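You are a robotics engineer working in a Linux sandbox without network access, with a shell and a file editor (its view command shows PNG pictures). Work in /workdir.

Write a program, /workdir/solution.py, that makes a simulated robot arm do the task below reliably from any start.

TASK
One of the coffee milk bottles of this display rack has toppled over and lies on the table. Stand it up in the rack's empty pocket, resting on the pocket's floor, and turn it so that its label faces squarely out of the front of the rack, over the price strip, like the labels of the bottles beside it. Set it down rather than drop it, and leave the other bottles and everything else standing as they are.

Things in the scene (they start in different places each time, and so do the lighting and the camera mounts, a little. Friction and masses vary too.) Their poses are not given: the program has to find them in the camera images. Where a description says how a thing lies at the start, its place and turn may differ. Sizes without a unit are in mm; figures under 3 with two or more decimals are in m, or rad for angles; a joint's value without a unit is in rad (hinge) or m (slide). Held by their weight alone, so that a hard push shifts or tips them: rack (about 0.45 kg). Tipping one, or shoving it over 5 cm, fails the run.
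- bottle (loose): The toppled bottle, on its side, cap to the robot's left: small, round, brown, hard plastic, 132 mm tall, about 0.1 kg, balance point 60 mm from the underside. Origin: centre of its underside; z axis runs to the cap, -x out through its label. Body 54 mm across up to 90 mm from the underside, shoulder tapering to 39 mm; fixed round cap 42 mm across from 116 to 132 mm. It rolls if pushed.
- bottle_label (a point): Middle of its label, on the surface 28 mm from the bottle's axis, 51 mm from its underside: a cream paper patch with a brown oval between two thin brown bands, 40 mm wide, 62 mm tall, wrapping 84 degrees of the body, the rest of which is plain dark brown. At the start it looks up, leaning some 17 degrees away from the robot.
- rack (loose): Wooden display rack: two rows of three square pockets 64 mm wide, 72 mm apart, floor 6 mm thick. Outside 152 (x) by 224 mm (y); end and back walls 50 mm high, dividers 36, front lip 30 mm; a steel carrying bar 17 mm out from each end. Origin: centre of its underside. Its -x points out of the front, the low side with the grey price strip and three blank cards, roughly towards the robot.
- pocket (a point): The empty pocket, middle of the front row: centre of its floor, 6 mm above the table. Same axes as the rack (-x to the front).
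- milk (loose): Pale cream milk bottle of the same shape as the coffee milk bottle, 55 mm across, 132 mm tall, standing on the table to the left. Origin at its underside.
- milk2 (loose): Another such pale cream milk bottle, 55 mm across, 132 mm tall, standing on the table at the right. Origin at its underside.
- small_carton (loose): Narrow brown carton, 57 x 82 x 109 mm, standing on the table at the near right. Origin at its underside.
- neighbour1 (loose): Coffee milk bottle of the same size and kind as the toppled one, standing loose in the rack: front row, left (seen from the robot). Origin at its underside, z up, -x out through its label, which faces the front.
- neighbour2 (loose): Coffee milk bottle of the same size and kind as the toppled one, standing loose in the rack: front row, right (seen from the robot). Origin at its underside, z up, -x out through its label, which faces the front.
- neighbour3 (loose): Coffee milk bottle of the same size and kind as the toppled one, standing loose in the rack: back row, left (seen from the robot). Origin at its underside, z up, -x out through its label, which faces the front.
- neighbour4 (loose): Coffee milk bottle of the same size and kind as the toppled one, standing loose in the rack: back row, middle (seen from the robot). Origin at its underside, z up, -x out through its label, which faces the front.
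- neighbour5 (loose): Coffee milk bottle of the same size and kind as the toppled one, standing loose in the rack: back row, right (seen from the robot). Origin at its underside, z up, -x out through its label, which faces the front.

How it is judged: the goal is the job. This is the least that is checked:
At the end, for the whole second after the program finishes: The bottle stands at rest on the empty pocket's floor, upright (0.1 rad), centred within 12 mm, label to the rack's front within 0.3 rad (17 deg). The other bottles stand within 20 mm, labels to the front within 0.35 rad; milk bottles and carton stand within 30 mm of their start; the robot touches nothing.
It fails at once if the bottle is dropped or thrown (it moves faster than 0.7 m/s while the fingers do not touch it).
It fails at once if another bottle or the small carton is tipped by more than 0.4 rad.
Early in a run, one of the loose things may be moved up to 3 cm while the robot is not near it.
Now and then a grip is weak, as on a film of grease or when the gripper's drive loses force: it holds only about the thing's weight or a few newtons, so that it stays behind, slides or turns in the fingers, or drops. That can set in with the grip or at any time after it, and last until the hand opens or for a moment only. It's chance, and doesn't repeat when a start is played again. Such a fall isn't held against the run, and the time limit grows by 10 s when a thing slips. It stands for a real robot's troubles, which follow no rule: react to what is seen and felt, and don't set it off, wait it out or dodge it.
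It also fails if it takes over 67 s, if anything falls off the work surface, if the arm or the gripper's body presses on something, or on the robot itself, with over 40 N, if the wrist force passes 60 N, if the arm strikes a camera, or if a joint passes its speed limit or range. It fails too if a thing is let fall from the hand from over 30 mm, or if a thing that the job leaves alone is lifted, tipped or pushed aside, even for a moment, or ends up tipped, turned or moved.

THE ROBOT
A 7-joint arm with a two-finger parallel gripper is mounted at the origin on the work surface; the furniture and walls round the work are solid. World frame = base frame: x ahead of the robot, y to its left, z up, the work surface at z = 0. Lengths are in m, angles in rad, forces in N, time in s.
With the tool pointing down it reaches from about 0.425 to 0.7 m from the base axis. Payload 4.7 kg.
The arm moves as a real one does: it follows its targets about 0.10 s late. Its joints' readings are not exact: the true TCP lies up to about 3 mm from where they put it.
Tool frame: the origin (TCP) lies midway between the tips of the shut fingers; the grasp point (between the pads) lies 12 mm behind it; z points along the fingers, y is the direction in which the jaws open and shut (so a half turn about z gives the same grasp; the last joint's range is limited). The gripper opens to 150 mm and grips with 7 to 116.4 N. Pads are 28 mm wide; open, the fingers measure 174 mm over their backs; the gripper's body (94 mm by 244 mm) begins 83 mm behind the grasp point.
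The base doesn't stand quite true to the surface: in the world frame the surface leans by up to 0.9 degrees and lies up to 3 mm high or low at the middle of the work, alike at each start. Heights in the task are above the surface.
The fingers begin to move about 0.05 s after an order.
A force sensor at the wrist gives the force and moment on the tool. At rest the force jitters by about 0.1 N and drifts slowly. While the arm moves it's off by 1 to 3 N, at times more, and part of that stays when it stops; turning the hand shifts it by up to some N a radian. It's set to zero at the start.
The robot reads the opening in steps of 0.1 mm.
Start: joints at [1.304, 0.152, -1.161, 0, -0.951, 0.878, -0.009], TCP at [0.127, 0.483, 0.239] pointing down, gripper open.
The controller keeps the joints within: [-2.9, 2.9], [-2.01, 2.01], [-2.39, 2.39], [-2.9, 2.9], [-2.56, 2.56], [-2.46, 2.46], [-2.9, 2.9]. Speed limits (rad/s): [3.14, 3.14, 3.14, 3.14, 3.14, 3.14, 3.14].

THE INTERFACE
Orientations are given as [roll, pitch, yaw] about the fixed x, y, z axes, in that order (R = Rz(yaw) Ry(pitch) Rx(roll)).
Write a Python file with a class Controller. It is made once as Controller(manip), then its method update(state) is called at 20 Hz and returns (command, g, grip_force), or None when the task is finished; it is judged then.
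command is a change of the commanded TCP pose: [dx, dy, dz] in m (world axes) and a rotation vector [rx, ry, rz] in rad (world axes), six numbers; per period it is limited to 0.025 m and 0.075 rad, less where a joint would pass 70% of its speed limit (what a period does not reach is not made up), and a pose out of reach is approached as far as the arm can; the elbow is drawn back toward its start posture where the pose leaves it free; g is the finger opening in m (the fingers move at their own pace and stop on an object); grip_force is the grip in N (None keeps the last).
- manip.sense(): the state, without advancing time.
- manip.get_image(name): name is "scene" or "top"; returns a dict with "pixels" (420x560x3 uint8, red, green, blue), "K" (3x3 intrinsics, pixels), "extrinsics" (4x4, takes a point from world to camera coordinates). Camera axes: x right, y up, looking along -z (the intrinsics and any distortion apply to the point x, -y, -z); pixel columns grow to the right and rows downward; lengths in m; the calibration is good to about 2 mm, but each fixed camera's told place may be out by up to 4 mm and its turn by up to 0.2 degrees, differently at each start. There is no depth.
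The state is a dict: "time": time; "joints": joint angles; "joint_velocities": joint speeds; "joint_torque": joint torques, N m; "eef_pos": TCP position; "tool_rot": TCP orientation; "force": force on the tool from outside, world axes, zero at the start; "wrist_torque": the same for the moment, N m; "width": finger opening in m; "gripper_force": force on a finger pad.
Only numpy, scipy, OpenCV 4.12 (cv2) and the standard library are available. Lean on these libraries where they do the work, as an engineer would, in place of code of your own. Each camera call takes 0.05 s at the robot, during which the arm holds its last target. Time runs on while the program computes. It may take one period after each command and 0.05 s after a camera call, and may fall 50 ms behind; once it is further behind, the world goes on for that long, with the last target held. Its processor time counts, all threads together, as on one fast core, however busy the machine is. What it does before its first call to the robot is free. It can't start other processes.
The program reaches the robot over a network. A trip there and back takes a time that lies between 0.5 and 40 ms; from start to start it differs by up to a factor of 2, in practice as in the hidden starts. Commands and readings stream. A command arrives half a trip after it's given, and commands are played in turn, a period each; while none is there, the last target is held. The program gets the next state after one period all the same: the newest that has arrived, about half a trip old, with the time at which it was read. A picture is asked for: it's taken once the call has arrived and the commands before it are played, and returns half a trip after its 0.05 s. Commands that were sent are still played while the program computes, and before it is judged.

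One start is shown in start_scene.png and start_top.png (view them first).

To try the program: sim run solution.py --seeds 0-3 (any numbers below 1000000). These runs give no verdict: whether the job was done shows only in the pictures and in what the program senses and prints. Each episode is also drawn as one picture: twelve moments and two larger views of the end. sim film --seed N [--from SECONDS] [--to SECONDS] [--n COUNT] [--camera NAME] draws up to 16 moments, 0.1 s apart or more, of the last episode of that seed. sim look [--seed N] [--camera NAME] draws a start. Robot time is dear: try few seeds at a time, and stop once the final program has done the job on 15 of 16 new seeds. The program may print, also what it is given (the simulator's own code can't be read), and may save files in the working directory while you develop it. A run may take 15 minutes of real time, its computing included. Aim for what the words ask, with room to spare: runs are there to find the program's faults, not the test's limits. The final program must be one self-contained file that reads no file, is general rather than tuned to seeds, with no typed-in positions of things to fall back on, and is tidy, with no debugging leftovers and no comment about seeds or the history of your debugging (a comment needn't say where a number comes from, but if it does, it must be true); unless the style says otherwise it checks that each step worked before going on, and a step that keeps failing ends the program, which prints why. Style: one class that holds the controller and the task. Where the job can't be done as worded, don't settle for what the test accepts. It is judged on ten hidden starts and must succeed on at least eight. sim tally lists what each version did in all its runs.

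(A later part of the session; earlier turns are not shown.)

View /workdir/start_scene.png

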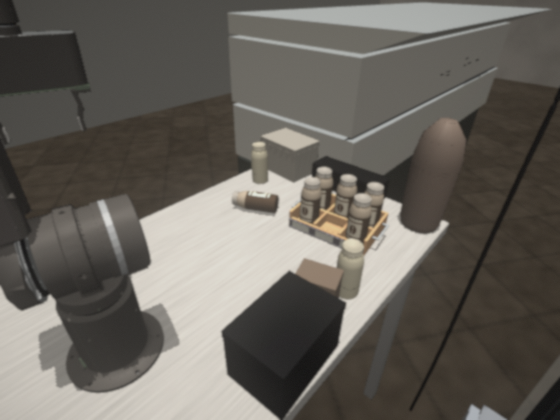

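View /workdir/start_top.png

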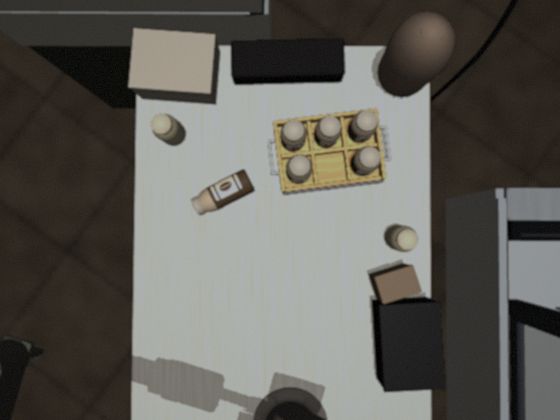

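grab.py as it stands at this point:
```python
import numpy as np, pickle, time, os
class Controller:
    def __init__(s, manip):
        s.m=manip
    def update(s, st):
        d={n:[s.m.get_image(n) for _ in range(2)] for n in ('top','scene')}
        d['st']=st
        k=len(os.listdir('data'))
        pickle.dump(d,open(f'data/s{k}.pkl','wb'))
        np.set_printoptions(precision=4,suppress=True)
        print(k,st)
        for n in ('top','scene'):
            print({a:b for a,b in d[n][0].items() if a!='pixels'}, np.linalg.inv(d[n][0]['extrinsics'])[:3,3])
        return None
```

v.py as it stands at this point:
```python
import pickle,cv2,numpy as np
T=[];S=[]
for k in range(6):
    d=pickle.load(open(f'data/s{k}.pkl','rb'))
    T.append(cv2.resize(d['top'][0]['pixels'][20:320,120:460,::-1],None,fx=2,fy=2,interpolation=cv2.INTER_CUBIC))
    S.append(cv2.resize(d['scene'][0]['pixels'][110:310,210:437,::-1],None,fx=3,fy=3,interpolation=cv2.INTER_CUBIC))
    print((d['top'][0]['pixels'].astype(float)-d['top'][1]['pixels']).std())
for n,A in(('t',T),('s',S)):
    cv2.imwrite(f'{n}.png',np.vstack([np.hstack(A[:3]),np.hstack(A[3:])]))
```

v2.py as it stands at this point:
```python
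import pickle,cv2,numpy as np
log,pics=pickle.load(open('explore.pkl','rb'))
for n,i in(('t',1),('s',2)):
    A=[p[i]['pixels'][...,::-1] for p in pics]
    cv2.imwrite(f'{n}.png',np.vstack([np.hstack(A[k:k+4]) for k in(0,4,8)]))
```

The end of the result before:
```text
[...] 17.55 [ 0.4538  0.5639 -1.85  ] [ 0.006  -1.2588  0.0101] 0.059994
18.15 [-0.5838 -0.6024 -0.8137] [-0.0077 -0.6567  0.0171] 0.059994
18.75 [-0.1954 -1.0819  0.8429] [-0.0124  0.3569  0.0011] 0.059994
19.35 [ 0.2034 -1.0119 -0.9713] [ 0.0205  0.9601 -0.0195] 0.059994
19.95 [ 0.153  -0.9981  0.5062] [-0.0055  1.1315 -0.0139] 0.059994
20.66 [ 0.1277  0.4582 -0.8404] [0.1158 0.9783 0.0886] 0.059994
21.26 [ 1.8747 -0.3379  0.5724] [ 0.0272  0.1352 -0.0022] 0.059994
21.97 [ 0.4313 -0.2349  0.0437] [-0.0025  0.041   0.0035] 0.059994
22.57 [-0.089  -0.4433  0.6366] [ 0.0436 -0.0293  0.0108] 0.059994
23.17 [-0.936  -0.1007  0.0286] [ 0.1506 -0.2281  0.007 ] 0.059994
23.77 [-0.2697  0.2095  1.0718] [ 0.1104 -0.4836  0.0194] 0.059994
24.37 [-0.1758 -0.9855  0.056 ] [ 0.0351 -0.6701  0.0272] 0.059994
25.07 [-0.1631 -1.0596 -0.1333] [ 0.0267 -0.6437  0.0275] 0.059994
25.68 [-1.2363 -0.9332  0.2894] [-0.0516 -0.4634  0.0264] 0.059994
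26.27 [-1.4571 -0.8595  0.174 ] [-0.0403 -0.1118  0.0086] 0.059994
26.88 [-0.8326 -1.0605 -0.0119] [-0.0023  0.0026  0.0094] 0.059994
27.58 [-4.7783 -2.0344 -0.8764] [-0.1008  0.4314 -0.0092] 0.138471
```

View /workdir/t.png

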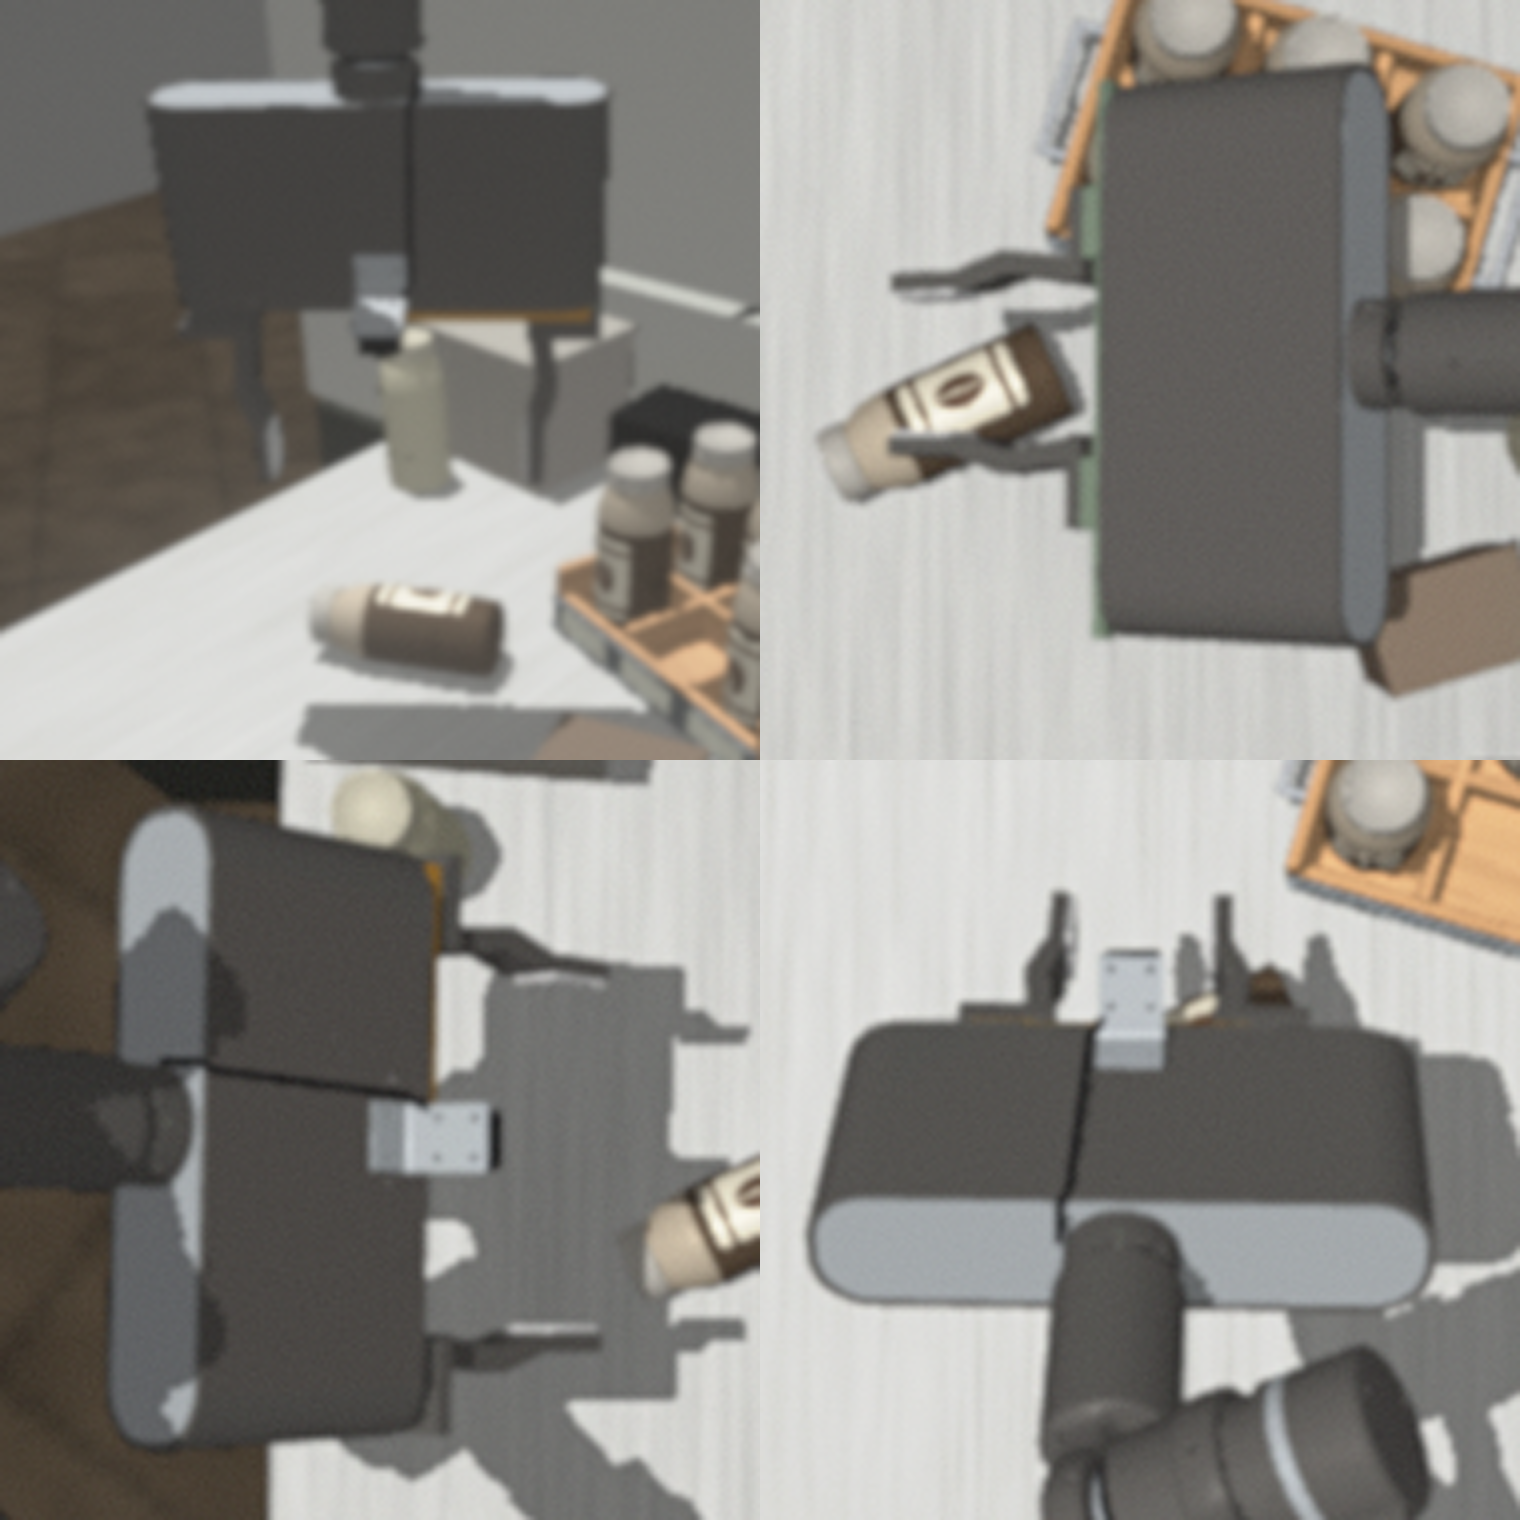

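```bash
cd /workdir; cat > grab.py <<'E'
import numpy as np, pickle, os
class Controller:
    def __init__(s, manip):
        s.m=manip
    def update(s, st):
        d={n:[s.m.get_image(n)] for n in ('top','scene')}
        d['st']=st
        k=int(abs(d['top'][0]['extrinsics'][0,3])*1e9)%100000
        pickle.dump(d,open(f'data/t{k}.pkl','wb'))
        print(k)
E
sim run grab.py --seeds 6-23 | grep -v -e peaks -e printed | paste - - ; cat > v.py <<'E'
import pickle,cv2,numpy as np,glob
T=[]
for f in sorted(glob.glob('data/t*.pkl')):
    d=pickle.load(open(f,'rb'))
    a=d['top'][0]['pixels'][20:340,110:460,::-1].copy(); cv2.putText(a,f[5:-4],(5,310),0,.5,(0,255,0));T.append(a)
cv2.imwrite('s.png',np.vstack([np.hstack(T[k:k+6]) for k in (0,6,12)]))
from scipy.spatial.transform import Rotation as Ro
log,pics=pickle.load(open('explore.pkl','rb'))
def proj(im,P):
    c=P@im['extrinsics'][:3,:3].T+im['extrinsics'][:3,3];c=c*[1,-1,-1];u=c@im['K'].T;return u[:,:2]/u[:,2:]
A=[]
for k,i,x0,y in[(11,2,160,50),(4,1,210,110),(2,1,70,100),(7,1,150,140),(3,2,190,0),(1,2,150,0)]:
    a=cv2.resize(pics[k][i]['pixels'][y:y+170,x0:x0+170,::-1],None,fx=4,fy=4,interpolation=cv2.INTER_CUBIC)
    st=pics[k][0];R=Ro.from_euler('xyz',st['tool_rot']);w=st['width']/2
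    for lo,hi in[((-.033,-.122,-.22),(.033,.122,-.095)),((-.065,-.018,-.125),(-.03,.018,-.075)),((-.014,w,-.035),(.014,w+.012,0)),((-.014,-w-.012,-.035),(.014,-w,0)),((-.014,w,-.095),(.014,w+.02,-.035))]:
        C=np.array([[(lo,hi)[n>>j&1][j] for j in range(3)] for n in range(8)])
        u=((proj(pics[k][i],R.apply(C)+st['eef_pos'])-[x0,y]+.5)*4-.5).astype(int)
        for n in range(8):
            for j in range(3):
                if not n>>j&1: cv2.line(a,tuple(u[n]),tuple(u[n|1<<j]),(0,255,0),1)
    A.append(a)
cv2.imwrite('t.png',np.vstack([np.hstack(A[:3]),np.hstack(A[3:])]))
E
python3 v.py
```

View /workdir/t.png

View /workdir/s.png

```text
seed 6: ran (1.41 s)	    10523
seed 7: ran (1.41 s)	    3883
seed 8: ran (1.41 s)	    38205
seed 9: ran (1.41 s)	    63326
seed 10: ran (1.41 s)	    10386
seed 11: ran (1.41 s)	    65222
seed 12: ran (1.41 s)	    42651
seed 13: ran (1.41 s)	    61972
seed 14: ran (1.41 s)	    41913
seed 15: ran (1.41 s)	    688
seed 16: ran (1.41 s)	    81655
seed 17: ran (1.41 s)	    63406
seed 18: ran (1.41 s)	    12679
seed 19: ran (1.41 s)	    55827
seed 20: ran (1.41 s)	    92439
seed 21: ran (1.41 s)	    89287
seed 22: ran (1.41 s)	    19637
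seed 23: ran (1.41 s)	    60873
18 run
```

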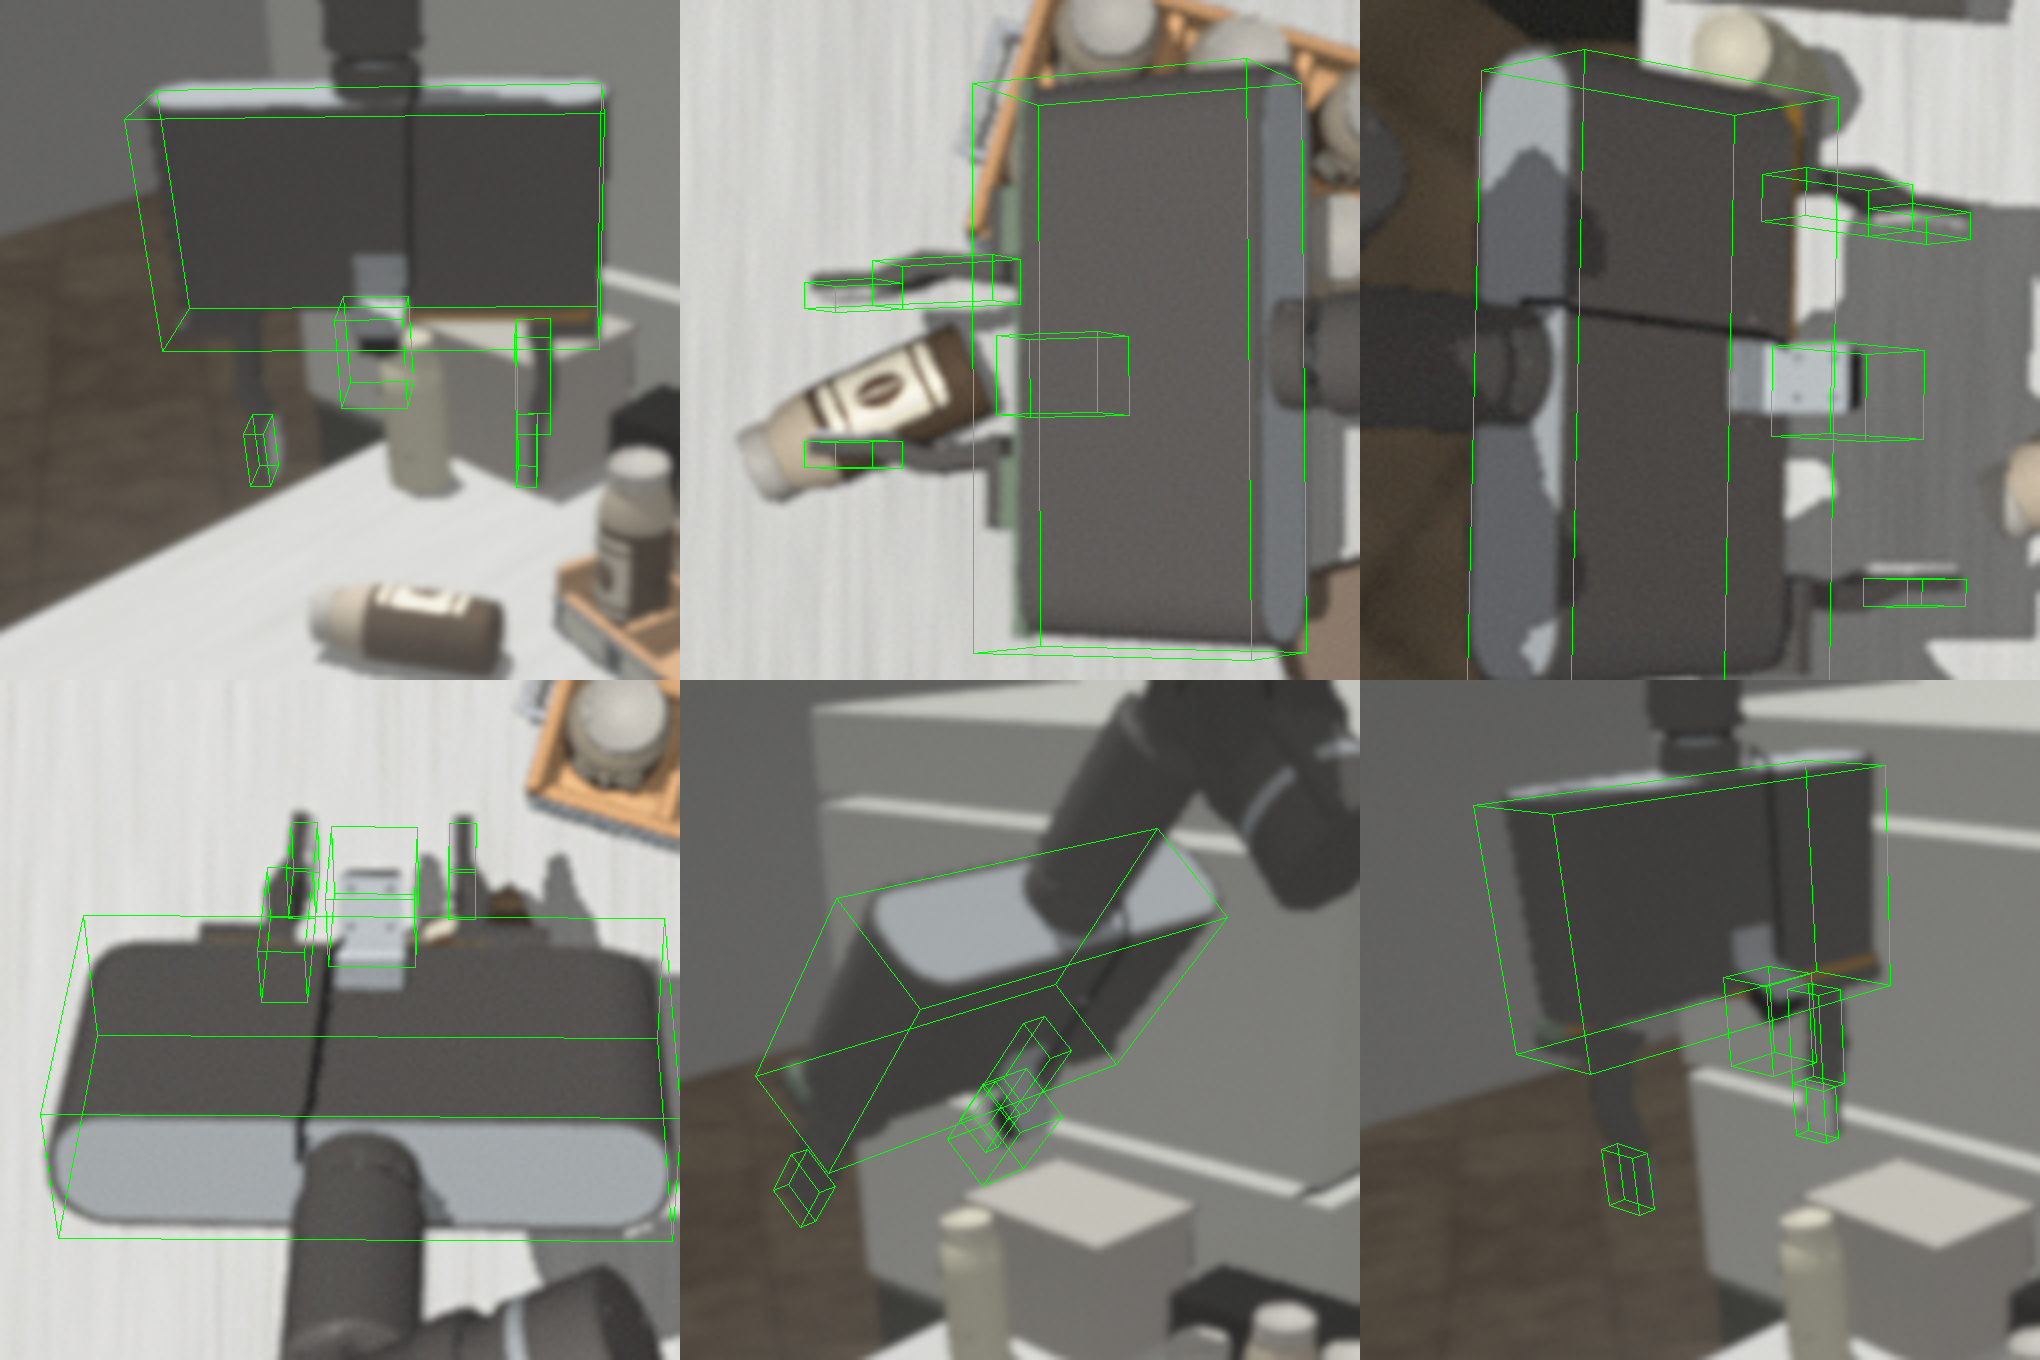

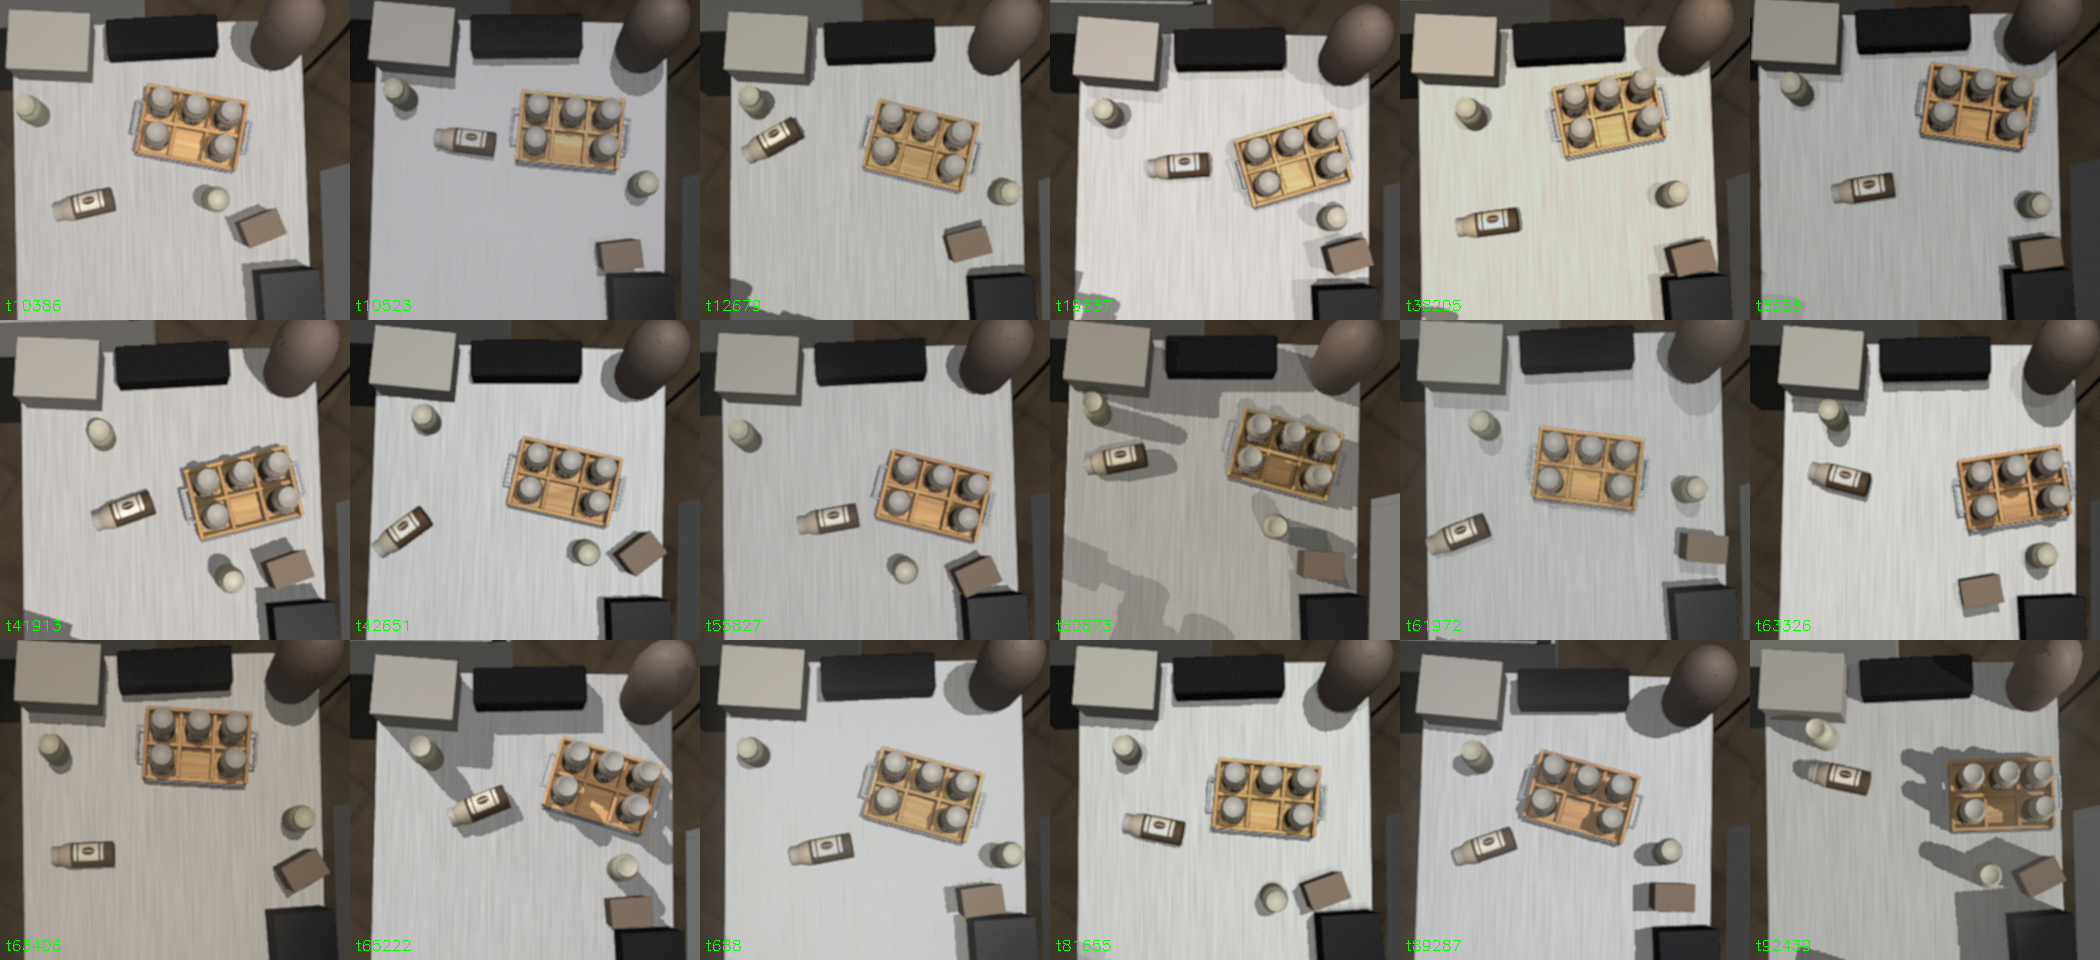

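```bash
cd /workdir; cat > v.py <<'E'
import pickle,cv2,numpy as np,glob
T=[]
for f in 't10523 t38205 t60873 t92439 t63406 t19637'.split():
    d=pickle.load(open(f'data/{f}.pkl','rb'))
    a=d['top'][0]['pixels'][20:340,110:450].astype(np.float32)
    w=np.median(a[100:300,50:250].reshape(-1,3),0);print(w)
    a=cv2.GaussianBlur(a,(0,0),.7)/w
    m=a.mean(2)
    rb=(a[...,0]-a[...,2])/(m+.03); g=(a[...,1]-(a[...,0]+a[...,2])/2)/(m+.03)
    T.append(np.vstack([cv2.applyColorMap(np.clip(x*255,0,255).astype(np.uint8),cv2.COLORMAP_TURBO) for x in(m/1.25,rb/.8+.125,g*5+.5)]))
cv2.imwrite('s.png',np.hstack(T))
A=[]
for f,c,x,y in[('t10523','top',185,125),('t60873','top',135,120),('t38205','top',160,200),('t10523','scene',250,160),('t60873','scene',220,150),('s1','scene',290,160)]:
    d=pickle.load(open(f'data/{f}.pkl','rb'))
    A.append(cv2.resize(d[c][0]['pixels'][y:y+80,x:x+80,::-1],None,fx=8,fy=8,interpolation=cv2.INTER_NEAREST))
cv2.imwrite('t.png',np.vstack([np.hstack(A[:3]),np.hstack(A[3:])]))
E
python3 v.py
```

View /workdir/s.png

View /workdir/t.png

```text
[179. 178. 181.]
[208. 207. 194.]
[167. 163. 156.]
[173. 173. 170.]
[175. 169. 159.]
[216. 211. 207.]
```

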